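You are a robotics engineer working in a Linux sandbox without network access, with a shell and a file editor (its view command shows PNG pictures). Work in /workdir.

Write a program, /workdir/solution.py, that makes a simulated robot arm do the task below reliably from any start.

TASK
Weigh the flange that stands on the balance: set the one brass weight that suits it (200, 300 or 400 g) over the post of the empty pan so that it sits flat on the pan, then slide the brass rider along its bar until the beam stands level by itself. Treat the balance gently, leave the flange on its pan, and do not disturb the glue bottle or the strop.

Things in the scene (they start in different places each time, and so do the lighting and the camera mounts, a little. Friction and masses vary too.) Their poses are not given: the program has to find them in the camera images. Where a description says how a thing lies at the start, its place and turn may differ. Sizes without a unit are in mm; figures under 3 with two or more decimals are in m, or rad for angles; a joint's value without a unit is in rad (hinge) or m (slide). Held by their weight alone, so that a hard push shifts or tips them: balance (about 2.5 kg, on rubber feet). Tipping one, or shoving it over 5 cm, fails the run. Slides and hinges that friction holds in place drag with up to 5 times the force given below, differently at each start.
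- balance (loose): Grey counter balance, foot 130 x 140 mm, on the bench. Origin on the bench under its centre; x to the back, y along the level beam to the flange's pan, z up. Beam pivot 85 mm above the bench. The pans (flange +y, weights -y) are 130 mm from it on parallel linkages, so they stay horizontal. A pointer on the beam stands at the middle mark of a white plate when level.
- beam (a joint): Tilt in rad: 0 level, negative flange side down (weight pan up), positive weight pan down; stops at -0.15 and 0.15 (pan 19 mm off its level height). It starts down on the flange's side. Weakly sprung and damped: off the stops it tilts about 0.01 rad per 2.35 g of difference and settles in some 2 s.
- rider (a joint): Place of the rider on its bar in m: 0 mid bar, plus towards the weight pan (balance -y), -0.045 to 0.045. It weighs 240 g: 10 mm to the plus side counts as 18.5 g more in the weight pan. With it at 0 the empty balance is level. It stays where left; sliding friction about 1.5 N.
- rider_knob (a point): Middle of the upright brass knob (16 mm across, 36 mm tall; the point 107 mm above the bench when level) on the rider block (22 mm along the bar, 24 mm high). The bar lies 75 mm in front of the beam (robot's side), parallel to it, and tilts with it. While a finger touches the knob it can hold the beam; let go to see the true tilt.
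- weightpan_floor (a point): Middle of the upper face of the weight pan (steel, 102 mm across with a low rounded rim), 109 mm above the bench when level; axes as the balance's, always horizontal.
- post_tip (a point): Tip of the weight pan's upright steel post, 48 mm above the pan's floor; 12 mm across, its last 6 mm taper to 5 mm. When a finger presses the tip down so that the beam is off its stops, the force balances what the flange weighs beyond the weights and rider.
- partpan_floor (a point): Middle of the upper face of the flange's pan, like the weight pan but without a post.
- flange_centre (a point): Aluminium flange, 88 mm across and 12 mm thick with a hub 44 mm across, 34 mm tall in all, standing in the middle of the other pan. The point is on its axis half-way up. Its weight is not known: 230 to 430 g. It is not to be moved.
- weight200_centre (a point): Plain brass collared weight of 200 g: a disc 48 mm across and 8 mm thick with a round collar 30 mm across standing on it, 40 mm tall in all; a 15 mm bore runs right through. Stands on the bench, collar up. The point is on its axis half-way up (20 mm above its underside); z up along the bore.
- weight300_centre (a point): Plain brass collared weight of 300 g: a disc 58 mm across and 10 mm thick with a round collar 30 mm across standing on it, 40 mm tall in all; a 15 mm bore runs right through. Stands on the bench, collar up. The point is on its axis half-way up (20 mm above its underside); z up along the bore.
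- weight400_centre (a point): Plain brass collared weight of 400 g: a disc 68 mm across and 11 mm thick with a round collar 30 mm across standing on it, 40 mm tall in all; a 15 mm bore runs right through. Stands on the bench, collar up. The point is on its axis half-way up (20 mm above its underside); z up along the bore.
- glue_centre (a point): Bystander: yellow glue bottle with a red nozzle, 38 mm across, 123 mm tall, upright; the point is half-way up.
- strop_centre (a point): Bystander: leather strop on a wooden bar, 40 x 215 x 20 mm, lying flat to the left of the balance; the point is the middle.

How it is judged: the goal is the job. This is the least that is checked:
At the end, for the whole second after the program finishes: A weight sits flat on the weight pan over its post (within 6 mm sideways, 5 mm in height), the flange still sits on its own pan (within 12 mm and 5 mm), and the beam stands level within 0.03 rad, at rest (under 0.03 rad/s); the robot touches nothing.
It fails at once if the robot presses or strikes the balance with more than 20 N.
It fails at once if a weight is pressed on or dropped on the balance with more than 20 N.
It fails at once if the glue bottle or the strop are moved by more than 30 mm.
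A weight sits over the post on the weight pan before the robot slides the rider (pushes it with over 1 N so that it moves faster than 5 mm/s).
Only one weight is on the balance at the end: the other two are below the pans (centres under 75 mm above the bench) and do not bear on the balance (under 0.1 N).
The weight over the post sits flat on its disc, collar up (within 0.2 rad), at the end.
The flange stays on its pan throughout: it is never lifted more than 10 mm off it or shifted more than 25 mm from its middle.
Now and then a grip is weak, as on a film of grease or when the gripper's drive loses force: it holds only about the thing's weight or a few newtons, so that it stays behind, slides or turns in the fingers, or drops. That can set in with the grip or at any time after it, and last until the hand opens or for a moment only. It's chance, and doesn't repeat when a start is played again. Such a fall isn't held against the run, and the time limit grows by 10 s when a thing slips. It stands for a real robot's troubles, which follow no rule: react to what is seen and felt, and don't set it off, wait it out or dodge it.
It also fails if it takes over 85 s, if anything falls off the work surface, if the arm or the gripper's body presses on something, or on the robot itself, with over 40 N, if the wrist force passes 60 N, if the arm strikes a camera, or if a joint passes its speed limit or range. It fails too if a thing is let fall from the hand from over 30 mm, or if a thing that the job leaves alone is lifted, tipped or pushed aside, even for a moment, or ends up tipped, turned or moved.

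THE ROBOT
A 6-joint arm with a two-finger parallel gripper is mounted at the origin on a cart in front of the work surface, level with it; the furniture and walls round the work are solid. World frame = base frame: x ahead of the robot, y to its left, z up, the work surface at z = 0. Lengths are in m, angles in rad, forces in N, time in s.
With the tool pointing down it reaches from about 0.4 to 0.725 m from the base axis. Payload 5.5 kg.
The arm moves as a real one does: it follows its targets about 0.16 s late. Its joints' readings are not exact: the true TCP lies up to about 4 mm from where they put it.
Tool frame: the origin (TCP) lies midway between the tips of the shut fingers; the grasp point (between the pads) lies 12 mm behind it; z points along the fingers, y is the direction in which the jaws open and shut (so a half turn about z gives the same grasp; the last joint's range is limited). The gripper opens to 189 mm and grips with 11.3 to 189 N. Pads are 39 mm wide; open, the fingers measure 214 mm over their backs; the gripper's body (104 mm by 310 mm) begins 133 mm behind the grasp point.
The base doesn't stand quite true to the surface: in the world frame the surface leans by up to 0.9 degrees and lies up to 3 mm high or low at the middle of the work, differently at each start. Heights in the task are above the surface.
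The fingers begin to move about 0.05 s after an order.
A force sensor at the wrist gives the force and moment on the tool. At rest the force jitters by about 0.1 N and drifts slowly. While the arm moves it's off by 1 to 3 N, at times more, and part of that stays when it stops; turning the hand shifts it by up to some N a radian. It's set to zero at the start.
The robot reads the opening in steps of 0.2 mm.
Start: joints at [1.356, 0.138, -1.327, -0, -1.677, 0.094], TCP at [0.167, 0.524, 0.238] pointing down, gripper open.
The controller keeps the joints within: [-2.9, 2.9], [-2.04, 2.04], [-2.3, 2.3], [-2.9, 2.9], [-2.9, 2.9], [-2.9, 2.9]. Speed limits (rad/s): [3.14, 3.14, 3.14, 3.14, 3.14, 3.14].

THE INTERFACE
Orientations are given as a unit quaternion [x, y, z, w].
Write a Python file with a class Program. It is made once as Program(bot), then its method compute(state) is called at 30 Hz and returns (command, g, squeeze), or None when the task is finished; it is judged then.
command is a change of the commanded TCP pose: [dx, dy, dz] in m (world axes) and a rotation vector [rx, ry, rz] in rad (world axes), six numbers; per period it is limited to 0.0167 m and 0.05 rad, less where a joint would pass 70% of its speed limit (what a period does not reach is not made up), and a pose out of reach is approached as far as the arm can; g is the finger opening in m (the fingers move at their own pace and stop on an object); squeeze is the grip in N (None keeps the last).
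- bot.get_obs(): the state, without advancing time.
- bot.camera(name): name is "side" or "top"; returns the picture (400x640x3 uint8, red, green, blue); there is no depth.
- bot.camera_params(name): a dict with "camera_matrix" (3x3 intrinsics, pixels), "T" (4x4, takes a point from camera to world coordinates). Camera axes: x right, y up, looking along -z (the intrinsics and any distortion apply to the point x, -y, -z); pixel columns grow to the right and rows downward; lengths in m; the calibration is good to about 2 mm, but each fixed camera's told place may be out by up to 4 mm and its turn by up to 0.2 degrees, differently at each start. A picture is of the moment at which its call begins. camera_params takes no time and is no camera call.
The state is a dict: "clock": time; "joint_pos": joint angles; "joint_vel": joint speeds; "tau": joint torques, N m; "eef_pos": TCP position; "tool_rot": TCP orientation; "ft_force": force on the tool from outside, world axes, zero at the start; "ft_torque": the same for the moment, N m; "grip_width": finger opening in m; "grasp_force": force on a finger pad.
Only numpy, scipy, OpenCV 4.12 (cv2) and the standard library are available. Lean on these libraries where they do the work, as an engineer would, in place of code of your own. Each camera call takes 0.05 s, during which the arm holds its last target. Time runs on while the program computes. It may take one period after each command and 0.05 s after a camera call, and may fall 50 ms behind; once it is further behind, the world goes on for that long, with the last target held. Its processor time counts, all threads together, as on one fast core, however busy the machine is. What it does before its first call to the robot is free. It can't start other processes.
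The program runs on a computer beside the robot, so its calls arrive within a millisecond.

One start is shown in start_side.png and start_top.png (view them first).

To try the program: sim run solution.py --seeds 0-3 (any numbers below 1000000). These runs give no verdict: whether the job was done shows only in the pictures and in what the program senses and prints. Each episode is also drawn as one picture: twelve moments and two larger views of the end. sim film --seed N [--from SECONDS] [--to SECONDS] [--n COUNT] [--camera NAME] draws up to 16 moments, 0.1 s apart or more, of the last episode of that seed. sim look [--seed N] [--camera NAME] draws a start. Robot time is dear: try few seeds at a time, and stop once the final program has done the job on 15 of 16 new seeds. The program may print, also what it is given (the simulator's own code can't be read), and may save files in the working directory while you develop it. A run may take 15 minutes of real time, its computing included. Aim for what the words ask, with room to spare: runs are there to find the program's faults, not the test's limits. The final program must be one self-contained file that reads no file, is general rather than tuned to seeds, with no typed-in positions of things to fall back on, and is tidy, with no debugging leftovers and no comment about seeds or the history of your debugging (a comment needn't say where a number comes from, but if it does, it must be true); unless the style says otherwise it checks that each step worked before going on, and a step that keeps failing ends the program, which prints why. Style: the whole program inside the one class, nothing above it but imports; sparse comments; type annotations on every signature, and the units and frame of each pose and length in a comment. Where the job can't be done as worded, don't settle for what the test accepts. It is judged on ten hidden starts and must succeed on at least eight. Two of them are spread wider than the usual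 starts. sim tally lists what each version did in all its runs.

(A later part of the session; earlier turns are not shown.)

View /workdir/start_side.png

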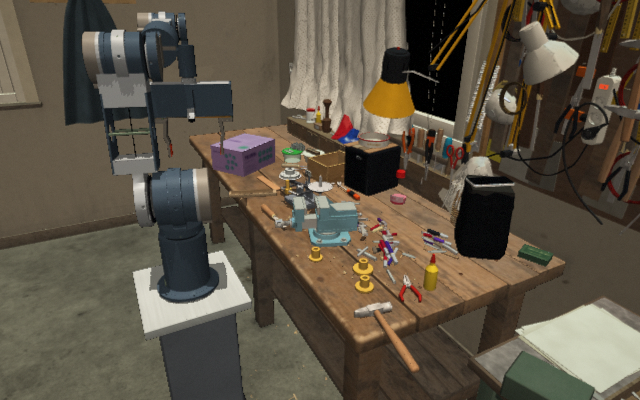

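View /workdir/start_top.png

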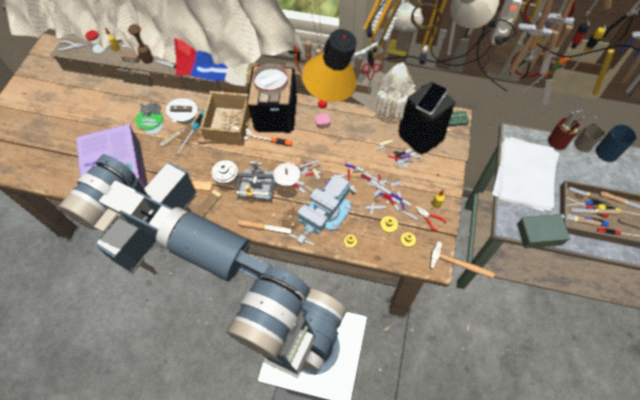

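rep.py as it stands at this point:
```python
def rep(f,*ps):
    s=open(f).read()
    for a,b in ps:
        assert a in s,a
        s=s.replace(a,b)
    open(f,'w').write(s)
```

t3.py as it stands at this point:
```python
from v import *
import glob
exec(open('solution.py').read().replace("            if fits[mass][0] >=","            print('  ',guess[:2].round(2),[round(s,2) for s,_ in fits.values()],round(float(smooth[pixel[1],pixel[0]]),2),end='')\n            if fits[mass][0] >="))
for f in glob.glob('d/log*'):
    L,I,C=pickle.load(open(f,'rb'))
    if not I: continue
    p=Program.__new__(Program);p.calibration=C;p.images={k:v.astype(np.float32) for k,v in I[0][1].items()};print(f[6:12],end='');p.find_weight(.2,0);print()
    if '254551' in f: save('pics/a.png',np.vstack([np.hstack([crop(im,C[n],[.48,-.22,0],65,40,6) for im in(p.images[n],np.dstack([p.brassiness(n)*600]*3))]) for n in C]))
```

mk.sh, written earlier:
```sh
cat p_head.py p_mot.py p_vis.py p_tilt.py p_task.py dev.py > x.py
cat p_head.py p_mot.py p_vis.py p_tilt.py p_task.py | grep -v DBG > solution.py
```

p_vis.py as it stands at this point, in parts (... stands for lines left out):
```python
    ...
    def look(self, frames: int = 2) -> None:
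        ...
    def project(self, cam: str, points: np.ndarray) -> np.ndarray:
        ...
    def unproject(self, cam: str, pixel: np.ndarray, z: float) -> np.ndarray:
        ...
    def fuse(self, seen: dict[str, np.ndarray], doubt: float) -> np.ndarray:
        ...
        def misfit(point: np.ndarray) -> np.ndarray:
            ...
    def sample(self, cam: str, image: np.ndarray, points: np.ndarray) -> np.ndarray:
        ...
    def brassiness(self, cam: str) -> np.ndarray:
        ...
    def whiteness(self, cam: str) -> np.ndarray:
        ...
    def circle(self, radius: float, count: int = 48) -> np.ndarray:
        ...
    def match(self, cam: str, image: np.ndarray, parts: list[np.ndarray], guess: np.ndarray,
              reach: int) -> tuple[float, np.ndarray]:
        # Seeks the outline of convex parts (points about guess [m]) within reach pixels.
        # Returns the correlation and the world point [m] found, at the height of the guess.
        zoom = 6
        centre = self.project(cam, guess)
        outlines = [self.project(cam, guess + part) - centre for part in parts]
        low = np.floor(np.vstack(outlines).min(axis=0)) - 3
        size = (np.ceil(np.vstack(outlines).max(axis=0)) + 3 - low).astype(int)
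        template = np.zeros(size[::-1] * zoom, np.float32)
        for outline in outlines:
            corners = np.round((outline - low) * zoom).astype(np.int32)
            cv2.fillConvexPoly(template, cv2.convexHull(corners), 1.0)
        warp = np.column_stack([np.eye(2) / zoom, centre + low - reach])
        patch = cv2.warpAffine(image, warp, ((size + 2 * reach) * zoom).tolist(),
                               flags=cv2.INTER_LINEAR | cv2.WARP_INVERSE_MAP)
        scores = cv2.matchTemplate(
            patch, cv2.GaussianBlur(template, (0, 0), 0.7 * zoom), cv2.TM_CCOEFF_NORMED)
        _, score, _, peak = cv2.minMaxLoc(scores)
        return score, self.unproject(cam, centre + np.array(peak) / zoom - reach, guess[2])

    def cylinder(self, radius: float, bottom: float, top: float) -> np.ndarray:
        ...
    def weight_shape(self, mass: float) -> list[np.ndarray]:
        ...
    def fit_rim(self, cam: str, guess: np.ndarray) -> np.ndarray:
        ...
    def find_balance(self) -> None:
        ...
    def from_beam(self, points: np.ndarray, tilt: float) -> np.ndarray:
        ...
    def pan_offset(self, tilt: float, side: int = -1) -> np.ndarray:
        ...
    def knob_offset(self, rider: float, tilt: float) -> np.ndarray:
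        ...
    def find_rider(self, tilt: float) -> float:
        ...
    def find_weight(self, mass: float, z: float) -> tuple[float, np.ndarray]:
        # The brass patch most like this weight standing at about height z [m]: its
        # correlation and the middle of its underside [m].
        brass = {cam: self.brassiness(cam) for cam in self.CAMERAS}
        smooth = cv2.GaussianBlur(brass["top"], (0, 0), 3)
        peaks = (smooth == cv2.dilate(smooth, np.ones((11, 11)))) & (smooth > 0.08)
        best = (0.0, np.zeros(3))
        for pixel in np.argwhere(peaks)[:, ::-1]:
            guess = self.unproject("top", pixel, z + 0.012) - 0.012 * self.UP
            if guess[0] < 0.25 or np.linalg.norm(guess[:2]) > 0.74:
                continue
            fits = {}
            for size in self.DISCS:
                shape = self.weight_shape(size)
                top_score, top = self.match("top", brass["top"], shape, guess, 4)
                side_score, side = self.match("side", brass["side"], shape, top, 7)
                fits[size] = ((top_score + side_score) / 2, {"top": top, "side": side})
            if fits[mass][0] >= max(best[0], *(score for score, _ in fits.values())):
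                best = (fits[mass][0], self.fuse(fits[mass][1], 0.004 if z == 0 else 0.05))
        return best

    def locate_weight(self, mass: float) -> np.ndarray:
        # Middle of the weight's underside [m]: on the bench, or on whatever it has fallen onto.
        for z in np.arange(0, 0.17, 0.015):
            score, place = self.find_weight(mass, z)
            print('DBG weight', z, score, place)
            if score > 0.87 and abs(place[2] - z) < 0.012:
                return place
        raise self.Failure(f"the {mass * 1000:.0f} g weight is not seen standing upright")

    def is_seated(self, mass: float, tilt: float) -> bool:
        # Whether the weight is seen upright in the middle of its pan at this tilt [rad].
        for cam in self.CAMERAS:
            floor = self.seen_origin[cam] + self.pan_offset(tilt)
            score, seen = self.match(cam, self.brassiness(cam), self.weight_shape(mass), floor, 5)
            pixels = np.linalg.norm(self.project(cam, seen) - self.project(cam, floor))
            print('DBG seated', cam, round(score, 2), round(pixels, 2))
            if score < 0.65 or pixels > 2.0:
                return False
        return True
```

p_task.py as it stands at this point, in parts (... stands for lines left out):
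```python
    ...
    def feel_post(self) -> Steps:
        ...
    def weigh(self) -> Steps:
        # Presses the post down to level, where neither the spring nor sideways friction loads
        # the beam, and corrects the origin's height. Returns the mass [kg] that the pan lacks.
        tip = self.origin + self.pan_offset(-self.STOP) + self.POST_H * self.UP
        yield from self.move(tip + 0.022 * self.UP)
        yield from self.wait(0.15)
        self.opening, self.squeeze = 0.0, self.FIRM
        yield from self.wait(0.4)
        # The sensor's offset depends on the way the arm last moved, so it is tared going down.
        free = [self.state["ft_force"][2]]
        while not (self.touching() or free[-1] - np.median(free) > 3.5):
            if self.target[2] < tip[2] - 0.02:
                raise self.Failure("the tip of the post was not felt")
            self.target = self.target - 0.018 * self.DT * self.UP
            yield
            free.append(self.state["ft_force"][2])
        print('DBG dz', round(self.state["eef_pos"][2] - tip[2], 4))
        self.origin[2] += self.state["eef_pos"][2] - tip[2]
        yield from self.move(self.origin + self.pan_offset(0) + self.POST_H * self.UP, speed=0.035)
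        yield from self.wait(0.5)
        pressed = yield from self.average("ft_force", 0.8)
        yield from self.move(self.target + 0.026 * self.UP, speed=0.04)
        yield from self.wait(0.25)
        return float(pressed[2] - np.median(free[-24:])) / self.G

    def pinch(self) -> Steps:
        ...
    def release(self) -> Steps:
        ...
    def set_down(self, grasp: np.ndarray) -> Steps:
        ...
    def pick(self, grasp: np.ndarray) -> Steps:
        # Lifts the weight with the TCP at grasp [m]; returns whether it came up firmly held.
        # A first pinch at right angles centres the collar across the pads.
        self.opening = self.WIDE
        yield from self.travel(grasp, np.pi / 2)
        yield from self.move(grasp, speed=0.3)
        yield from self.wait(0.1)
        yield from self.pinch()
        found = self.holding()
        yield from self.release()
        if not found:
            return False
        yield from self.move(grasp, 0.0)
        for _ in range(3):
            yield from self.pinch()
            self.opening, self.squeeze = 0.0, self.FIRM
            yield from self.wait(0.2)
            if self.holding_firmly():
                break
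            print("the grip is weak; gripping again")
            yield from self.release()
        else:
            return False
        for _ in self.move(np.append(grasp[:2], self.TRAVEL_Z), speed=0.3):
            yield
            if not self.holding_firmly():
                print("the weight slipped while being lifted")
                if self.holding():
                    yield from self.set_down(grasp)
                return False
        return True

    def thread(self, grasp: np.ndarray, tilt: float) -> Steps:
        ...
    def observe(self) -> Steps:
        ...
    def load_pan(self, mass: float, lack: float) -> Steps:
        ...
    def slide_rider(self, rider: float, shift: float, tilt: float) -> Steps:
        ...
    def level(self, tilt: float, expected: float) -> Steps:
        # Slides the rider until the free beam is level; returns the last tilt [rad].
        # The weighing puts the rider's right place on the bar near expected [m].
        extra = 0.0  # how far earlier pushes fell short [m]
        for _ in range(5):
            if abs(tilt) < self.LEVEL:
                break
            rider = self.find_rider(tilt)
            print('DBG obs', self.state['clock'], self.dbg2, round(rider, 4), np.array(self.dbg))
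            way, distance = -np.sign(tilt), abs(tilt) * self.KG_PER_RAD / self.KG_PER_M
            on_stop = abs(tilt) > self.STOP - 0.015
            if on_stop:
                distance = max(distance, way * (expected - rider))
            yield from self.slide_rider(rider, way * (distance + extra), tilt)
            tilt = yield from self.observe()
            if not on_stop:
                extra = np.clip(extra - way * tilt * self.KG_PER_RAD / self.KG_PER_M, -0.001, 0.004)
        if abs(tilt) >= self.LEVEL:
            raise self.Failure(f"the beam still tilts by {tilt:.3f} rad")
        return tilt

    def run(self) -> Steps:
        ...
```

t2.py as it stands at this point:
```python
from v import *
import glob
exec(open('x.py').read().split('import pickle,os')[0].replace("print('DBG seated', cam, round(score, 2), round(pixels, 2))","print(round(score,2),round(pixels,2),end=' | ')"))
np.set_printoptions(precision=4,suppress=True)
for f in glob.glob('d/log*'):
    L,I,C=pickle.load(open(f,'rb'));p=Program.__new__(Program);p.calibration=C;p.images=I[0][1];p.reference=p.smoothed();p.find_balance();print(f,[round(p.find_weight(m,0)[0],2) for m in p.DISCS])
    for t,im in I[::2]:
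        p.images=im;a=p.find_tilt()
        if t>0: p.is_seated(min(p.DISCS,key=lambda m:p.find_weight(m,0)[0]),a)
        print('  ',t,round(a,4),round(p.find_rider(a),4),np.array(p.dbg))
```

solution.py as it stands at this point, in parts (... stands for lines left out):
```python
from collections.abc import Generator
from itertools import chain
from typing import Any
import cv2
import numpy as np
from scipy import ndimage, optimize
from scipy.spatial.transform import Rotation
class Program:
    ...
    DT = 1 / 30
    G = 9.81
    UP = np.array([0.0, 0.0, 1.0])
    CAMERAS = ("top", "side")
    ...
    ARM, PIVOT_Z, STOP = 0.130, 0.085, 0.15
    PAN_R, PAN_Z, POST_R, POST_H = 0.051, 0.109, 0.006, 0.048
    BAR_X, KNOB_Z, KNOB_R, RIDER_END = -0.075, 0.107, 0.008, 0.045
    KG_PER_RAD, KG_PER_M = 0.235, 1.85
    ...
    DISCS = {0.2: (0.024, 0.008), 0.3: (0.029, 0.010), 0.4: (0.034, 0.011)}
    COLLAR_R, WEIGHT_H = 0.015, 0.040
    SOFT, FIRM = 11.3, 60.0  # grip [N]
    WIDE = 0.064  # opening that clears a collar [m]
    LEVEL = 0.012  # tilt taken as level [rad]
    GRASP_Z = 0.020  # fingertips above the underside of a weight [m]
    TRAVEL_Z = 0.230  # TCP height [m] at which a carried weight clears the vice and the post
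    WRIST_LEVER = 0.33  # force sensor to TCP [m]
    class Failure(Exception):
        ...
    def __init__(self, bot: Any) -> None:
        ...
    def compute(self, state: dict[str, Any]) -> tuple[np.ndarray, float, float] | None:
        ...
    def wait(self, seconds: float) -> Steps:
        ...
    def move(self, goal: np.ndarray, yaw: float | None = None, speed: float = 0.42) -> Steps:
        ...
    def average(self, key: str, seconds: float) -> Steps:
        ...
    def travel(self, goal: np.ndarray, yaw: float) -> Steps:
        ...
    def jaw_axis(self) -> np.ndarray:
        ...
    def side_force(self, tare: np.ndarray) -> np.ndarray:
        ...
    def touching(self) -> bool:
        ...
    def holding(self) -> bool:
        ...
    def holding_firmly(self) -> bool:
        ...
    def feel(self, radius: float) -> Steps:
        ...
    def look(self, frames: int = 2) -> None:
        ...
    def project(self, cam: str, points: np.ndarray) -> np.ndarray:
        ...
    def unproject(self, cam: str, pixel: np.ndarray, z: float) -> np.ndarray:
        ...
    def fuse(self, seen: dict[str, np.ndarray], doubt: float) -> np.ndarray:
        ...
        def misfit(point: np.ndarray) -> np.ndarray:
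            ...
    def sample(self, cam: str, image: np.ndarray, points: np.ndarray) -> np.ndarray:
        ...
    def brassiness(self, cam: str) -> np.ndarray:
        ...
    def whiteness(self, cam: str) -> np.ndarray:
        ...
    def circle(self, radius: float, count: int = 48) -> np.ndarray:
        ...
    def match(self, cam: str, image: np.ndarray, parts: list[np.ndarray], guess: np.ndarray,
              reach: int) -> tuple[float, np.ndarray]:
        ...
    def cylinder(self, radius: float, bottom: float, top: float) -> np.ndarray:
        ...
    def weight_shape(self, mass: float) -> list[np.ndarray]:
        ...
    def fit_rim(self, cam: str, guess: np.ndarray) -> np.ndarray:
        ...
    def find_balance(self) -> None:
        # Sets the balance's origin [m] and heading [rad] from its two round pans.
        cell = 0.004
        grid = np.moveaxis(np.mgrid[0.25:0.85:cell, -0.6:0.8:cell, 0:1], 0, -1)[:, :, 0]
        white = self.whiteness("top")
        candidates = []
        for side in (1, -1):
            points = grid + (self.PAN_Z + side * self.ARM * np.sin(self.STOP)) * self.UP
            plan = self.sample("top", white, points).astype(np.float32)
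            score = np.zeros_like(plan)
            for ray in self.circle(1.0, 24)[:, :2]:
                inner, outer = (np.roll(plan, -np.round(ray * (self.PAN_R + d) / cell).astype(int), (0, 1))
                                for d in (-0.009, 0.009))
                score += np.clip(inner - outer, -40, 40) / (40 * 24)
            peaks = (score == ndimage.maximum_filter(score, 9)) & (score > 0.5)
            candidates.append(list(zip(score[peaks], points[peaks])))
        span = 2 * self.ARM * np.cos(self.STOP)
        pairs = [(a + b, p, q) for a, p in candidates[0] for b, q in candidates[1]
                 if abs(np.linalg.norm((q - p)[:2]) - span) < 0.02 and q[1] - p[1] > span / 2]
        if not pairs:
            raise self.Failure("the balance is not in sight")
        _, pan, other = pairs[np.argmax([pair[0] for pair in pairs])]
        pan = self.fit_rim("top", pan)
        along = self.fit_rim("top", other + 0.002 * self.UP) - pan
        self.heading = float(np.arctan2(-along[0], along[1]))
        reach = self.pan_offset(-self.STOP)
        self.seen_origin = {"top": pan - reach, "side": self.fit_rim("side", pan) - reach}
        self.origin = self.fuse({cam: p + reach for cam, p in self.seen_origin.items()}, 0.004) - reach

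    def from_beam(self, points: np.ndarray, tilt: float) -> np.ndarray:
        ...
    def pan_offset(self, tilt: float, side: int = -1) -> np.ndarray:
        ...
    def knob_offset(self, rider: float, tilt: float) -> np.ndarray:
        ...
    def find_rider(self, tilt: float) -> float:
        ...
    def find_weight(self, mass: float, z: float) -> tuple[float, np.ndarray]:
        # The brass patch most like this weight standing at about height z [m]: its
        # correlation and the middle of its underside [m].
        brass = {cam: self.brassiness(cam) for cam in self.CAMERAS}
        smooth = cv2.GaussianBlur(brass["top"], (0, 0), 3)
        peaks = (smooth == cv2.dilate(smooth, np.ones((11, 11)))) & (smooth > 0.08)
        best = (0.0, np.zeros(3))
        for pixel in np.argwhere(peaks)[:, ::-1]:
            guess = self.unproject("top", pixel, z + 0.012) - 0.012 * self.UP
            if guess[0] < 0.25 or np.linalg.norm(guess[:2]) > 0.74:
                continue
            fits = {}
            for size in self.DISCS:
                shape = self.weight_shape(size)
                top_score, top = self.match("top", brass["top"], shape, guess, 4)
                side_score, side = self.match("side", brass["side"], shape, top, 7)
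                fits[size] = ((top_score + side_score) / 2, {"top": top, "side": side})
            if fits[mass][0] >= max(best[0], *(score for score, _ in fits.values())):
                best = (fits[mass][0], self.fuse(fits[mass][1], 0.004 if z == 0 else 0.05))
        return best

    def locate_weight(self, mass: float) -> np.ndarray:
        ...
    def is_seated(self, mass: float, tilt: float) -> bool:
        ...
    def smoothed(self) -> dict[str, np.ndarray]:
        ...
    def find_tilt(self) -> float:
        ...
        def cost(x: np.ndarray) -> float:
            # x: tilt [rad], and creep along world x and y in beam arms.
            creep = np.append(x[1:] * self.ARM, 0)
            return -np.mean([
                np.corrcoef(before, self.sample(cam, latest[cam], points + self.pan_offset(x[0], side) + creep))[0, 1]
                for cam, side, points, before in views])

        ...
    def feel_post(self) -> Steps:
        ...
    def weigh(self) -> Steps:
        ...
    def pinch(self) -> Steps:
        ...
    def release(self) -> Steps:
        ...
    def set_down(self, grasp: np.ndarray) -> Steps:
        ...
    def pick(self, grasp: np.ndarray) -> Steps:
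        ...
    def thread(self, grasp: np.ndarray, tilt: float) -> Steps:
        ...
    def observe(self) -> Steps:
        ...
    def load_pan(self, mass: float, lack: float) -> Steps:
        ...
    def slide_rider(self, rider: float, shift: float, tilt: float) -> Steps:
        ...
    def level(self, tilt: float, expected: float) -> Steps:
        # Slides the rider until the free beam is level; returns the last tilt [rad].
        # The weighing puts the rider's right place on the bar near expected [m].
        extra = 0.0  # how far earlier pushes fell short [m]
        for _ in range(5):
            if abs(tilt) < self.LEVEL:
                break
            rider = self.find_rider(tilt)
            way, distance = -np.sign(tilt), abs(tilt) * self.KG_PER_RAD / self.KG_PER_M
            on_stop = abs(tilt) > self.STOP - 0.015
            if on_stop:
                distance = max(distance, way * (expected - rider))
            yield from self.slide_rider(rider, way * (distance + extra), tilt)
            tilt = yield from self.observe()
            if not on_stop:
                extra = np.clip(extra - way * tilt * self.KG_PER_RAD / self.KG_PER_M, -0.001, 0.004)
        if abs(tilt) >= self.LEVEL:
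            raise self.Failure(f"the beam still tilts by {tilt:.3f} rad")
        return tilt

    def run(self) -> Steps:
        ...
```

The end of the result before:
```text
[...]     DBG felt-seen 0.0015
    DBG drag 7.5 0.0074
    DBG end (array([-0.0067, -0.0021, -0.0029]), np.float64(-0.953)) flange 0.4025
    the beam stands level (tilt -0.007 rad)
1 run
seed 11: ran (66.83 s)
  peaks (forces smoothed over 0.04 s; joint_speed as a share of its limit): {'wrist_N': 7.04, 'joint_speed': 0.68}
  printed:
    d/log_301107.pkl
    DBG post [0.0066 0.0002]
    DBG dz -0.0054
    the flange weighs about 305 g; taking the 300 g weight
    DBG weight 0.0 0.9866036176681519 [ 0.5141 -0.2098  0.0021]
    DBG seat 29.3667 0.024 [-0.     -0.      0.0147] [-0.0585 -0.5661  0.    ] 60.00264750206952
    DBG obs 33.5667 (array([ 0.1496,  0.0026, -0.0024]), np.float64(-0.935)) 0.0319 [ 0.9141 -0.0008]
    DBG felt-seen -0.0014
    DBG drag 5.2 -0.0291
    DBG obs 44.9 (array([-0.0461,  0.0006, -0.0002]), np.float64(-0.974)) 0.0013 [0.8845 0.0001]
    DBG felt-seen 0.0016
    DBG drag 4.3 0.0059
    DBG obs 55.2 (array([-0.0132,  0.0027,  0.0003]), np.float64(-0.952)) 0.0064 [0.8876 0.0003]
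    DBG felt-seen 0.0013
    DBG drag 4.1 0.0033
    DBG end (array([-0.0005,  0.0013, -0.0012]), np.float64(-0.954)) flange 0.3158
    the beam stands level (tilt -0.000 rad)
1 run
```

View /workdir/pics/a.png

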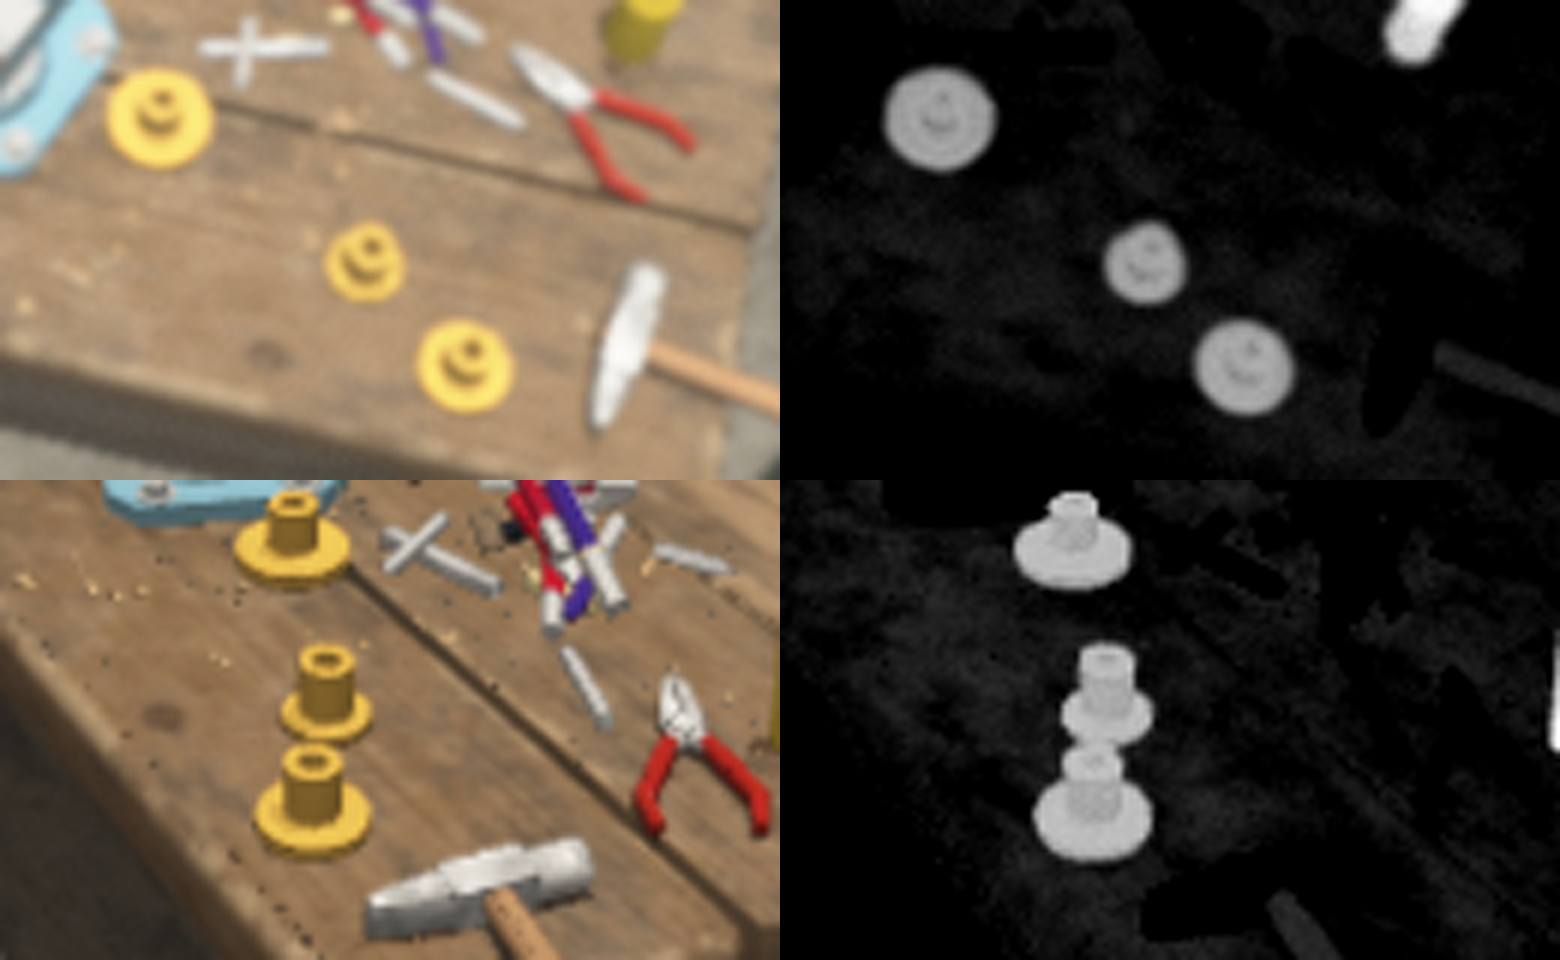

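```bash
cd /workdir; python3 - <<'E'
from rep import rep
rep('p_vis.py',('''        scores = cv2.matchTemplate(
            patch, cv2.GaussianBlur(template, (0, 0), 0.7 * zoom), cv2.TM_CCOEFF_NORMED)
        _, score, _, peak = cv2.minMaxLoc(scores)
''','''        template = cv2.GaussianBlur(template, (0, 0), 0.7 * zoom)
        near = (template > 0.0005).astype(np.float32)
        scores = cv2.matchTemplate(patch, template, cv2.TM_CCOEFF_NORMED, mask=near)
        _, score, _, peak = cv2.minMaxLoc(np.where(np.abs(scores) <= 1, scores, 0))
'''),('''            for size in self.DISCS:
                shape = self.weight_shape(size)
''','''            for kind, shape in shapes.items():
'''),("fits[size] =","fits[kind] ="),('shape, guess, 4)','shape, guess, 6)'),('''        best = (0.0, np.zeros(3))
''','''        shapes = {size: self.weight_shape(size) for size in self.DISCS}
        shapes["glue bottle"] = [self.cylinder(0.019, 0, 0.085)]
        best = (0.0, np.zeros(3))
'''),("> 0.74:","> 0.76:"),("score > 0.87","score > 0.8"),("score < 0.65","score < 0.6"))
rep('p_task.py',('''            self.opening, self.squeeze = 0.0, self.FIRM
            yield from self.wait(0.2)''','''            self.squeeze = self.FIRM
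            yield from self.wait(0.2)'''),('''        for _ in range(5):
            if abs(tilt) < self.LEVEL:
                break
''','''        while abs(tilt) >= self.LEVEL:
            if self.state["clock"] > self.LAST_PUSH:
                raise self.Failure(f"time is up and the beam still tilts by {tilt:.3f} rad")
'''),('''        if abs(tilt) >= self.LEVEL:
            raise self.Failure(f"the beam still tilts by {tilt:.3f} rad")
''',''))
rep('p_head.py',("    GRASP_Z","    LAST_PUSH = 72.5  # latest time to begin a push of the rider [s]\n    GRASP_Z"))
E
sh mk.sh; python3 t3.py; sed -i 's/;p=Program.__new__/\n    if not I: continue\n    I=[(t,{k:v.astype(np.float32) for k,v in i.items()}) for t,i in I];p=Program.__new__/' t2.py; python3 t2.py
cat x.py - > f1.py <<'E'
    def locate_weight(s,m): return super().locate_weight(m)
    def weigh(s):
        r=yield from super().weigh()
        s.origin[0]+=.009
        return r-.03
E
cat x.py - > f2.py <<'E'
    n=0
    def holding_firmly(s):
        if s.n==0 and s.state['eef_pos'][2]>.08: s.n=1;return False
        return super().holding_firmly()
E
sim run f1.py --seeds 12|grep -v drawn; sim run f2.py --seeds 13|grep -v drawn
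```

```text
294335   [0.48 0.39] [0.47, 0.38, 0.29, 0.48] 0.11   [ 0.5  -0.19] [0.98, 0.87, 0.71, 0.62] 0.24   [ 0.5  -0.29] [0.88, 0.98, 0.86, 0.54] 0.26   [ 0.43 -0.09] [0.66, 0.9, 0.98, 0.52] 0.27
270604   [0.55 0.4 ] [0.37, 0.29, 0.22, 0.51] 0.11   [ 0.51 -0.19] [0.65, 0.88, 0.99, 0.51] 0.26   [ 0.48 -0.1 ] [0.87, 0.99, 0.88, 0.54] 0.25   [ 0.4  -0.19] [0.99, 0.88, 0.71, 0.61] 0.24
278876   [0.49 0.45] [0.5, 0.41, 0.3, 0.52] 0.13   [ 0.52 -0.15] [0.98, 0.89, 0.72, 0.61] 0.26   [ 0.5  -0.07] [0.68, 0.84, 0.98, 0.51] 0.27   [ 0.38 -0.23] [0.86, 0.98, 0.87, 0.57] 0.27
254551   [0.57 0.43] [0.44, 0.36, 0.29, 0.51] 0.1   [ 0.52 -0.05] [0.65, 0.87, 0.98, 0.51] 0.26   [ 0.45 -0.2 ] [0.93, 0.81, 0.64, 0.61] 0.24   [ 0.4  -0.28] [0.81, 0.94, 0.8, 0.66] 0.26
263078   [0.55 0.39] [0.37, 0.29, 0.21, 0.49] 0.12   [ 0.5  -0.07] [0.6, 0.82, 0.94, 0.54] 0.26   [ 0.46 -0.14] [0.84, 0.73, 0.56, 0.73] 0.24   [ 0.47 -0.24] [0.86, 0.99, 0.87, 0.55] 0.26
304601   [0.53 0.43] [0.42, 0.32, 0.27, 0.5] 0.11   [ 0.49 -0.1 ] [0.99, 0.89, 0.73, 0.64] 0.24   [ 0.5  -0.26] [0.66, 0.85, 0.98, 0.52] 0.26   [ 0.41 -0.13] [0.86, 0.98, 0.88, 0.57] 0.25
292744   [0.52 0.44] [0.43, 0.35, 0.26, 0.5] 0.12   [ 0.64 -0.38] [0.73, 0.64, 0.56, 0.87] 0.34   [ 0.48 -0.05] [0.87, 0.98, 0.88, 0.55] 0.27   [ 0.48 -0.23] [0.98, 0.87, 0.71, 0.64] 0.25   [ 0.39 -0.19] [0.67, 0.86, 0.98, 0.52] 0.28
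252015   [0.56 0.43] [0.43, 0.35, 0.28, 0.48] 0.1   [ 0.65 -0.39] [0.71, 0.63, 0.56, 0.89] 0.36   [ 0.51 -0.25] [0.65, 0.87, 0.98, 0.51] 0.28   [ 0.48 -0.16] [0.84, 0.95, 0.83, 0.55] 0.27   [ 0.41 -0.24] [0.97, 0.84, 0.67, 0.64] 0.26
266045   [0.54 0.41] [0.45, 0.38, 0.31, 0.49] 0.08   [ 0.45 -0.05] [0.96, 0.87, 0.71, 0.63] 0.22   [ 0.5  -0.28] [0.87, 0.98, 0.87, 0.55] 0.25   [ 0.45 -0.2 ] [0.64, 0.88, 0.99, 0.53] 0.26
247614   [ 0.68 -0.34] [0.73, 0.66, 0.6, 0.9] 0.34   [0.48 0.41] [0.47, 0.39, 0.33, 0.5] 0.1   [ 0.49 -0.05] [0.97, 0.86, 0.7, 0.63] 0.2   [ 0.41 -0.27] [0.62, 0.87, 0.98, 0.51] 0.24   [ 0.38 -0.17] [0.87, 0.98, 0.86, 0.57] 0.23
279468   [0.49 0.43] [0.42, 0.31, 0.21, 0.48] 0.11   [ 0.67 -0.34] [0.7, 0.63, 0.57, 0.9] 0.35   [ 0.53 -0.19] [0.96, 0.86, 0.7, 0.62] 0.24   [ 0.47 -0.27] [0.85, 0.97, 0.84, 0.61] 0.26   [ 0.43 -0.16] [0.66, 0.86, 0.97, 0.53] 0.27
285335   [0.56 0.43] [0.52, 0.44, 0.37, 0.5] 0.1   [ 0.68 -0.33] [0.73, 0.65, 0.58, 0.89] 0.34   [ 0.48 -0.13] [0.64, 0.87, 0.97, 0.51] 0.26   [ 0.47 -0.26] [0.86, 0.97, 0.85, 0.54] 0.26   [ 0.39 -0.16] [0.97, 0.86, 0.69, 0.63] 0.24
301107   [0.49 0.4 ] [0.42, 0.35, 0.27, 0.5] 0.12   [ 0.64 -0.36] [0.74, 0.66, 0.59, 0.89] 0.37   [ 0.51 -0.21] [0.85, 0.98, 0.88, 0.52] 0.26   [ 0.43 -0.17] [0.98, 0.86, 0.66, 0.6] 0.25   [ 0.4  -0.09] [0.63, 0.87, 0.98, 0.5] 0.28
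288832   [0.51 0.41] [0.45, 0.35, 0.28, 0.51] 0.11   [ 0.64 -0.35] [0.76, 0.67, 0.59, 0.88] 0.36   [ 0.48 -0.19] [0.99, 0.89, 0.73, 0.64] 0.24   [ 0.48 -0.3 ] [0.87, 0.99, 0.87, 0.55] 0.26   [ 0.42 -0.1 ] [0.67, 0.86, 0.99, 0.53] 0.26
d/log_294335.pkl [0.98, 0.98, 0.98]
   0.0 -0.15 0.0119 [0.8284 0.001 ]
0.83 0.33 | 0.89 0.47 |    34.3667 0.0316 0.0121 [0.867  0.0008]
0.83 0.37 | 0.9 0.47 |    42.9667 0.0169 0.0096 [0.8619 0.0002]
0.84 0.33 | 0.9 0.47 |    51.5333 0.0092 0.009 [0.8634 0.0001]
d/log_270604.pkl [0.99, 0.99, 0.99]
   0.0 -0.15 0.0216 [0.8594 0.0036]
d/log_278876.pkl [0.98, 0.98, 0.98]
   0.0 -0.15 -0.037 [0.8828 0.0015]
0.89 0.6 | 0.92 0.53 |    31.2 -0.149 -0.0371 [0.8818 0.0015]
d/log_254551.pkl [0.93, 0.94, 0.98]
   0.0 -0.15 0.0156 [0.8408 0.0016]
0.83 0.47 | 0.86 0.75 |    33.6667 -0.0296 0.0158 [0.8577 0.0018]
0.82 0.37 | 0.86 0.75 |    42.6667 -0.0106 0.0178 [0.8645 0.0017]
d/log_263078.pkl [0.84, 0.99, 0.94]
   0.0 -0.15 0.027 [0.8716 0.0021]
0.86 0.47 | 0.83 1.12 |    33.9333 0.1551 0.0277 [0.9122 0.0011]
0.86 0.6 | 0.9 0.75 |    45.4 0.0127 -0.0299 [0.8869 0.0015]
0.86 0.6 | 0.9 0.75 |    53.7333 0.0067 -0.0304 [0.8908 0.0014]
d/log_304601.pkl [0.99, 0.98, 0.98]
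   0.0 -0.15 0.0204 [0.8332 0.0019]
0.81 0.24 | 0.89 0.24 |    33.6 0.1498 0.0212 [0.8781 0.0006]
0.8 0.24 | 0.89 0.17 |    44.3333 -0.0058 -0.0174 [ 0.8258 -0.0009]
d/log_292744.pkl [0.98, 0.98, 0.98]
   0.0 -0.15 -0.012 [ 0.8337 -0.0009]
d/log_252015.pkl [0.97, 0.95, 0.98]
   0.0 -0.15 0.0066 [ 0.7744 -0.0005]
0.81 0.24 | 0.87 0.37 |    33.1 0.1191 0.0056 [0.8406 0.0002]
0.81 0.37 | 0.86 0.53 |    42.4667 0.0064 -0.0095 [ 0.8066 -0.0008]
d/log_266045.pkl [0.96, 0.98, 0.99]
   0.0 -0.15 -0.0057 [0.8192 0.0029]
0.83 0.37 | 0.87 0.6 |    32.4667 -0.144 -0.0057 [0.8245 0.0029]
0.82 0.37 | 0.89 0.37 |    42.4 0.0781 0.0223 [0.8637 0.0029]
0.82 0.37 | 0.88 0.53 |    51.2 0.0013 0.0123 [0.8671 0.0033]
d/log_247614.pkl [0.97, 0.98, 0.98]
   0.0 -0.15 0.0225 [0.8162 0.0023]
0.84 0.6 | 0.85 0.85 |    33.3667 0.1033 0.0239 [0.85  0.001]
0.84 0.6 | 0.91 0.47 |    42.3167 -0.0273 0.0075 [0.8192 0.0012]
0.85 0.6 | 0.89 0.47 |    50.4083 -0.0138 0.0096 [0.8195 0.0011]
0.83 0.6 | 0.91 0.37 |    58.4083 -0.0034 0.0117 [0.8183 0.0011]
d/log_279468.pkl [0.96, 0.97, 0.97]
   0.0 -0.15 -0.002 [0.8244 0.0029]
0.83 0.37 | 0.91 0.33 |    33.7 0.0353 -0.0019 [0.8528 0.0037]
0.83 0.37 | 0.9 0.33 |    42.5667 0.0096 -0.0053 [0.8622 0.0036]
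d/log_285335.pkl [0.97, 0.97, 0.97]
   0.0 -0.15 -0.0276 [0.8449 0.0019]
0.8 0.37 | 0.86 0.67 |    33.1 -0.1496 -0.0276 [0.8468 0.0019]
0.8 0.24 | 0.86 0.67 |    44.2667 -0.0586 -0.0065 [0.8248 0.0005]
0.81 0.24 | 0.86 0.67 |    54.5333 -0.0067 0.0005 [0.8222 0.0013]
d/log_301107.pkl [0.98, 0.98, 0.98]
   0.0 -0.15 0.03 [0.8373 0.0014]
0.8 0.17 | 0.77 0.9 |    33.5667 0.1498 0.0314 [ 0.8871 -0.001 ]
0.81 0.33 | 0.92 0.17 |    44.9 -0.0461 0.0014 [0.8414 0.0001]
0.8 0.17 | 0.92 0.0 |    55.2 -0.0133 0.0064 [0.8564 0.0003]
0.8 0.33 | 0.92 0.0 |    65.3333 -0.0001 0.0085 [0.8543 0.0004]
d/log_288832.pkl [0.99, 0.99, 0.99]
   0.0 -0.15 -0.0066 [0.865  0.0014]
0.84 0.33 | 0.9 0.17 |    32.5333 -0.1467 -0.0066 [0.8649 0.0014]
0.84 0.37 | 0.92 0.0 |    42.4 0.0787 0.0247 [0.8773 0.0014]
0.84 0.33 | 0.92 0.0 |    51.1 0.0086 0.0152 [0.885  0.0022]
seed 12: ran (74.64 s, 0.47 s of it while the program computed)
  peaks (forces smoothed over 0.04 s; joint_speed as a share of its limit): {'wrist_N': 16.3, 'joint_speed': 0.64}
  printed:
    d/log_304601.pkl
    DBG post [ 0.0018 -0.0036]
    DBG dz -0.0017
    the flange weighs about 240 g; taking the 200 g weight
    DBG weight 0.0 0.9863499104976654 [ 0.4945 -0.1014  0.0014]
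    DBG seat 27.6333 0.0681 [-0.     -0.      0.0598] [-0.1218 -0.3053  0.    ] 49.82460501836613
    the weight caught on the post; putting it back
    DBG post [-0.0089  0.    ]
    DBG seated top 0.0 2.84
    DBG weight 0.0 0.984130322933197 [ 0.4946 -0.0967  0.0011]
    DBG seat 58.6333 0.0195 [-0.     -0.      0.0104] [-0.4236 -1.0915  0.    ] 59.993121391162276
    DBG seated top 0.8 0.69
    DBG seated side 0.87 0.37
    DBG obs 62.3667 (array([-0.1249,  0.0012,  0.0005]), np.float64(-0.98)) 0.0205 [0.8356 0.0018]
    DBG felt-seen 0.0027
    DBG drag 2.2 0.0159
    DBG end (array([0.0024, 0.0032, 0.0015]), np.float64(-0.969)) flange 0.2671
    the beam stands level (tilt 0.002 rad)
1 run
seed 13: ran (63.26 s, 0.42 s of it while the program computed)
  peaks (forces smoothed over 0.04 s; joint_speed as a share of its limit): {'wrist_N': 6.8, 'joint_speed': 0.6}
  printed:
    d/log_254551.pkl
    DBG post [-0.0018 -0.003 ]
    DBG dz -0.0013
    the flange weighs about 342 g; taking the 300 g weight
    DBG weight 0.0 0.9367930293083191 [ 0.4004 -0.2763  0.0007]
    the weight slipped while being lifted
    DBG seated top 0.0 0.69
    DBG weight 0.0 0.9263713359832764 [ 0.4037 -0.2746  0.0006]
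    the grip is weak; gripping again
    DBG seat 47.975 0.022 [-0.     -0.0001  0.0137] [-0.1501 -0.7578  0.    ] 59.98628886882216
    DBG seated top 0.83 0.53
    DBG seated side 0.86 0.6
    DBG obs 51.6417 (array([-0.0301,  0.0005, -0.0016]), np.float64(-0.976)) 0.0158 [0.8571 0.0018]
    DBG felt-seen 0.002
    DBG drag 4.4 0.0038
    DBG end (array([ 0.0104, -0.0015, -0.002 ]), np.float64(-0.97)) flange 0.3349
    the beam stands level (tilt 0.010 rad)
1 run
```

```bash
cd /workdir; python3 - <<'E'
from rep import rep
rep('p_vis.py',("((top_score + side_score) / 2,","(0.6 * top_score + 0.4 * side_score,"),("score > 0.8 ","score > 0.78 "),("cell = 0.004","cell = 0.004  # of a plan view of the work area [m]"))
rep('p_tilt.py',('''            return -np.mean([
                np.corrcoef(before, self.sample(cam, latest[cam], points + self.pan_offset(x[0], side) + creep))[0, 1]
                for cam, side, points, before in views])
''','''            likeness = []
            for cam, side, points, before in views:
                now = self.sample(cam, latest[cam], points + self.pan_offset(x[0], side) + creep)
                likeness.append(np.corrcoef(before, now)[0, 1])
            return -float(np.mean(likeness))
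'''))
rep('p_task.py',("way, distance = -np.sign(tilt), abs(tilt)","way, distance = -np.sign(tilt), abs(tilt)"))
E
sh mk.sh; cat solution.py | sed -n '1,135p;325,470p'; grep -nic "dbg\|seed" solution.py; sim run solution.py --seeds 100-105
```

```text
from collections.abc import Generator
from itertools import chain
from typing import Any

import cv2
import numpy as np
from scipy import ndimage, optimize
from scipy.spatial.transform import Rotation


class Program:
    # Units are m, rad, N, s and kg. Points are in the world frame and heights of parts are
    # above the bench, unless a comment says otherwise. A yaw is a turn about world z; the hand
    # always points down, and at yaw 0 its jaws shut along world y.
    Steps = Generator[None, None, Any]  # a procedure that yields once per control period

    DT = 1 / 30
    G = 9.81
    UP = np.array([0.0, 0.0, 1.0])
    CAMERAS = ("top", "side")

    # Balance [m, rad, kg], in its own frame with the beam level.
    ARM, PIVOT_Z, STOP = 0.130, 0.085, 0.15
    PAN_R, PAN_Z, POST_R, POST_H = 0.051, 0.109, 0.006, 0.048
    BAR_X, KNOB_Z, KNOB_R, RIDER_END = -0.075, 0.107, 0.008, 0.045
    KG_PER_RAD, KG_PER_M = 0.235, 1.85
    # Weights: mass [kg] -> disc radius and thickness [m]; collar radius and full height [m].
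    DISCS = {0.2: (0.024, 0.008), 0.3: (0.029, 0.010), 0.4: (0.034, 0.011)}
    COLLAR_R, WEIGHT_H = 0.015, 0.040

    SOFT, FIRM = 11.3, 60.0  # grip [N]
    WIDE = 0.064  # opening that clears a collar [m]
    LEVEL = 0.012  # tilt taken as level [rad]
    LAST_PUSH = 72.5  # latest time to begin a push of the rider [s]
    GRASP_Z = 0.020  # fingertips above the underside of a weight [m]
    TRAVEL_Z = 0.230  # TCP height [m] at which a carried weight clears the vice and the post
    WRIST_LEVER = 0.33  # force sensor to TCP [m]

    class Failure(Exception):
        pass

    def __init__(self, bot: Any) -> None:
        self.bot = bot
        self.calibration = {cam: bot.camera_params(cam) for cam in self.CAMERAS}
        self.state = bot.get_obs()
        self.rotation = Rotation.from_quat(self.state["tool_rot"])
        # Commanded TCP position [m] and yaw [rad], finger opening [m] and grip [N].
        self.target = np.array(self.state["eef_pos"])
        self.yaw = float(self.rotation.as_euler("xyz")[2])
        self.opening = float(self.state["grip_width"])
        self.squeeze = self.SOFT
        self.home = (self.target.copy(), self.yaw)
        self.steps = self.run()

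    def compute(self, state: dict[str, Any]) -> tuple[np.ndarray, float, float] | None:
        self.state = state
        before = self.target.copy()
        try:
            next(self.steps)
        except StopIteration:
            return None
        except self.Failure as failure:
            print(f"giving up: {failure}")
            return None
        rotation = Rotation.from_euler("xz", [np.pi, self.yaw])
        turn = (rotation * self.rotation.inv()).as_rotvec()
        self.rotation = rotation
        return np.concatenate([self.target - before, turn]), self.opening, self.squeeze

    # ---- Motion and touch ----

    def wait(self, seconds: float) -> Steps:
        for _ in range(round(seconds / self.DT)):
            yield

    def move(self, goal: np.ndarray, yaw: float | None = None, speed: float = 0.42) -> Steps:
        # Smooth straight move of the TCP to goal [m] and yaw [rad], peaking at speed [m/s].
        start, start_yaw = self.target.copy(), self.yaw
        turn = 0.0 if yaw is None else yaw - start_yaw
        length = np.linalg.norm(goal - start)
        seconds = max(np.pi / 2 * max(length / speed, abs(turn) / 1.45), 2 * np.sqrt(length), self.DT)
        for phase in np.linspace(0, np.pi, int(np.ceil(seconds / self.DT)) + 1)[1:]:
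            share = (1 - np.cos(phase)) / 2
            self.target, self.yaw = start + share * (goal - start), start_yaw + share * turn
            yield

    def average(self, key: str, seconds: float) -> Steps:
        readings = []
        for _ in self.wait(seconds):
            yield
            readings.append(self.state[key])
        return np.mean(readings, axis=0)

    def travel(self, goal: np.ndarray, yaw: float) -> Steps:
        # Up to the travel height, then across to above goal [m] at yaw [rad].
        if self.target[2] < self.TRAVEL_Z - 0.001:
            yield from self.move(np.append(self.target[:2], self.TRAVEL_Z))
        yield from self.move(np.append(goal[:2], self.TRAVEL_Z), yaw)

    def jaw_axis(self) -> np.ndarray:
        return np.array([-np.sin(self.yaw), np.cos(self.yaw), 0.0])

    def side_force(self, tare: np.ndarray) -> np.ndarray:
        # Horizontal force at the fingertips [N], from the wrist moment less its tare [N m].
        return np.cross(self.UP, self.state["ft_torque"] - tare) / self.WRIST_LEVER

    def touching(self) -> bool:
        return self.state["grasp_force"] > 0.15

    def holding(self) -> bool:
        return abs(self.state["grip_width"] - 2 * self.COLLAR_R) < 0.004

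    def holding_firmly(self) -> bool:
        return self.holding() and self.state["grasp_force"] > self.FIRM / 2

    def feel(self, radius: float) -> Steps:
        # With the arm still, closes the jaws until one just meets the upright pin of this
        # radius [m] between them. Returns the pin's world coordinate along the jaw axis [m].
        wide, axis = self.opening, self.jaw_axis()
        yield from self.wait(0.25)
        tare = yield from self.average("ft_torque", 0.1)
        while not self.touching():
            if self.opening < radius:
                raise self.Failure("nothing was felt between the fingers")
            tare = 0.7 * tare + 0.3 * self.state["ft_torque"]
            self.opening -= 0.0005
            yield
        middle, gap = self.state["eef_pos"] @ axis, self.state["grip_width"] / 2 - radius
        push = self.side_force(tare) @ axis
        self.opening = wide
        yield
        push += self.side_force(tare) @ axis
        return float(middle + max(gap, 0) * np.sign(push))

    # ---- Vision ----
        for cam in self.CAMERAS:
            floor = self.seen_origin[cam] + self.pan_offset(tilt)
            score, seen = self.match(cam, self.brassiness(cam), self.weight_shape(mass), floor, 5)
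            pixels = np.linalg.norm(self.project(cam, seen) - self.project(cam, floor))
            if score < 0.6 or pixels > 2.0:
                return False
        return True

    def smoothed(self) -> dict[str, np.ndarray]:
        return {cam: cv2.GaussianBlur(self.whiteness(cam), (0, 0), 0.7) for cam in self.CAMERAS}

    def find_tilt(self) -> float:
        # Tilt of the beam [rad], from how far the flange and the weight pan's rim have moved
        # since they were seen against the stop. The fit allows for the foot having crept.
        rim = np.vstack([self.circle(r) for r in np.linspace(0.045, 0.057, 5)])
        flange = np.vstack([self.circle(r) + 0.008 * self.UP for r in np.linspace(0.02, 0.056, 10)]
                           + [self.circle(r, 24) + 0.034 * self.UP for r in np.linspace(0.004, 0.024, 6)])
        latest = self.smoothed()
        views = []
        for cam, side, part in (("top", -1, rim), ("top", 1, flange), ("side", 1, flange)):
            points = self.seen_origin[cam] + part
            before = self.sample(cam, self.reference[cam], points + self.pan_offset(-self.STOP, side))
            views.append((cam, side, points, before))

        def cost(x: np.ndarray) -> float:
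            # x: tilt [rad], and creep along world x and y in beam arms.
            creep = np.append(x[1:] * self.ARM, 0)
            likeness = []
            for cam, side, points, before in views:
                now = self.sample(cam, latest[cam], points + self.pan_offset(x[0], side) + creep)
                likeness.append(np.corrcoef(before, now)[0, 1])
            return -float(np.mean(likeness))

        start = min((np.array([tilt, 0, 0]) for tilt in np.linspace(-self.STOP, self.STOP, 13)), key=cost)
        fit = optimize.minimize(cost, start, method="Nelder-Mead", options={
            "initial_simplex": start + 0.01 * np.eye(4, 3), "xatol": 0.0007, "fatol": 0.001})
        if -fit.fun < 0.6:
            raise self.Failure("the pans cannot be made out")
        return float(fit.x[0])

    # ---- The job ----

    def feel_post(self) -> Steps:
        # Corrects the origin sideways by touching the post from two directions.
        # These yaws keep the long gripper body away from the lamp.
        around = self.origin + self.pan_offset(-self.STOP) + (self.POST_H - 0.022) * self.UP
        yaws = (-1.1, 0.0)
        self.opening, self.squeeze = 0.044, self.SOFT
        yield from self.travel(around, yaws[0])
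        axes, places = [], []
        for yaw in yaws:
            yield from self.move(around, yaw, speed=0.15)
            axes.append(self.jaw_axis()[:2])
            places.append((yield from self.feel(self.POST_R)))
        self.origin[:2] += np.linalg.solve(axes, places) - around[:2]

    def weigh(self) -> Steps:
        # Presses the post down to level, where neither the spring nor sideways friction loads
        # the beam, and corrects the origin's height. Returns the mass [kg] that the pan lacks.
        tip = self.origin + self.pan_offset(-self.STOP) + self.POST_H * self.UP
        yield from self.move(tip + 0.022 * self.UP)
        yield from self.wait(0.15)
        self.opening, self.squeeze = 0.0, self.FIRM
        yield from self.wait(0.4)
        # The sensor's offset depends on the way the arm last moved, so it is tared going down.
        free = [self.state["ft_force"][2]]
        while not (self.touching() or free[-1] - np.median(free) > 3.5):
            if self.target[2] < tip[2] - 0.02:
                raise self.Failure("the tip of the post was not felt")
            self.target = self.target - 0.018 * self.DT * self.UP
            yield
            free.append(self.state["ft_force"][2])
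        self.origin[2] += self.state["eef_pos"][2] - tip[2]
        yield from self.move(self.origin + self.pan_offset(0) + self.POST_H * self.UP, speed=0.035)
        yield from self.wait(0.5)
        pressed = yield from self.average("ft_force", 0.8)
        yield from self.move(self.target + 0.026 * self.UP, speed=0.04)
        yield from self.wait(0.25)
        return float(pressed[2] - np.median(free[-24:])) / self.G

    def pinch(self) -> Steps:
        # Closes softly on the collar, which draws the weight to the middle of the jaws.
        self.squeeze = self.SOFT
        while self.opening > 2 * self.COLLAR_R - 0.01:
            self.opening -= 0.002
            yield
        yield from self.wait(0.15)

    def release(self) -> Steps:
        self.opening, self.squeeze = self.WIDE, self.SOFT
        yield from self.wait(0.25)

    def set_down(self, grasp: np.ndarray) -> Steps:
        # Puts the weight back where it was grasped [m]. It may have slid down in the fingers,
        # so the last stretch is slow and the grip soft.
        yield from self.move(np.append(grasp[:2], min(self.target[2], grasp[2] + 0.022)), speed=0.3)
        self.squeeze = self.SOFT
        yield from self.wait(0.3)
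        free = yield from self.average("ft_force", 0.1)
        while self.target[2] > grasp[2] and self.holding() and self.state["ft_force"][2] - free[2] < 3:
            self.target = self.target - 0.015 * self.DT * self.UP
            yield
        yield from self.release()

    def pick(self, grasp: np.ndarray) -> Steps:
        # Lifts the weight with the TCP at grasp [m]; returns whether it came up firmly held.
        # A first pinch at right angles centres the collar across the pads.
        self.opening = self.WIDE
        yield from self.travel(grasp, np.pi / 2)
        yield from self.move(grasp, speed=0.3)
        yield from self.wait(0.1)
        yield from self.pinch()
        found = self.holding()
        yield from self.release()
        if not found:
            return False
        yield from self.move(grasp, 0.0)
        for _ in range(3):
            yield from self.pinch()
            self.squeeze = self.FIRM
            yield from self.wait(0.2)
            if self.holding_firmly():
                break
            print("the grip is weak; gripping again")
            yield from self.release()
        else:
            return False
        for _ in self.move(np.append(grasp[:2], self.TRAVEL_Z), speed=0.3):
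            yield
            if not self.holding_firmly():
                print("the weight slipped while being lifted")
                if self.holding():
                    yield from self.set_down(grasp)
                return False
        return True

    def thread(self, grasp: np.ndarray, tilt: float) -> Steps:
        # Threads the held weight over the post and lets go with the beam near the tilt [rad]
        # at which it will rest. A weight that catches on the tip goes back to grasp [m].
        floor = self.origin + self.pan_offset(-self.STOP)
        yield from self.travel(floor, 0.0)
        yield from self.wait(0.3)
        tare = yield from self.average("ft_torque", 0.1)
        free = yield from self.average("ft_force", 0.15)
        borne = []  # TCP heights [m] since the balance began to bear the weight
        while len(borne) < 5 and self.target[2] > floor[2] - 0.005:
0
seed 100: ran (76.2 s, 0.17 s of it while the program computed)
  peaks (forces smoothed over 0.04 s; joint_speed as a share of its limit): {'wrist_N': 9.19, 'joint_speed': 0.6}
  printed:
    the flange weighs about 343 g; taking the 300 g weight
    the beam stands level (tilt -0.006 rad)
seed 101: ran (57.42 s, 0.22 s of it while the program computed)
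  peaks (forces smoothed over 0.04 s; joint_speed as a share of its limit): {'wrist_N': 7.75, 'joint_speed': 0.66}
  printed:
    the flange weighs about 395 g; taking the 400 g weight
    the beam stands level (tilt -0.007 rad)
seed 102: ran (54.03 s, 0.27 s of it while the program computed)
  peaks (forces smoothed over 0.04 s; joint_speed as a share of its limit): {'wrist_N': 6.64, 'joint_speed': 0.65}
  printed:
    the flange weighs about 297 g; taking the 300 g weight
    the beam stands level (tilt 0.002 rad)
seed 103: ran (1.6 s)
  peaks (forces smoothed over 0.04 s; joint_speed as a share of its limit): {'wrist_N': 0.04, 'joint_speed': 0.0}
  printed:
    giving up: the rider is not in sight
seed 104: ran (46.37 s, 0.23 s of it while the program computed)
  peaks (forces smoothed over 0.04 s; joint_speed as a share of its limit): {'wrist_N': 11.67, 'joint_speed': 0.65}
  printed:
    the flange weighs about 413 g; taking the 400 g weight
    the beam stands level (tilt -0.003 rad)
seed 105: ran (44.69 s, 0.23 s of it while the program computed)
  peaks (forces smoothed over 0.04 s; joint_speed as a share of its limit): {'wrist_N': 6.4, 'joint_speed': 0.59}
  printed:
    the flange weighs about 338 g; taking the 300 g weight
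    the grip is weak; gripping again
    the beam stands level (tilt -0.005 rad)
seed 100 drawn, picture: /workdir/pics/film_33_100.png
seed 101 drawn, picture: /workdir/pics/film_33_101.png
seed 102 drawn, picture: /workdir/pics/film_33_102.png
seed 104 drawn, picture: /workdir/pics/film_33_104.png
seed 105 drawn, picture: /workdir/pics/film_33_105.png
6 run
```

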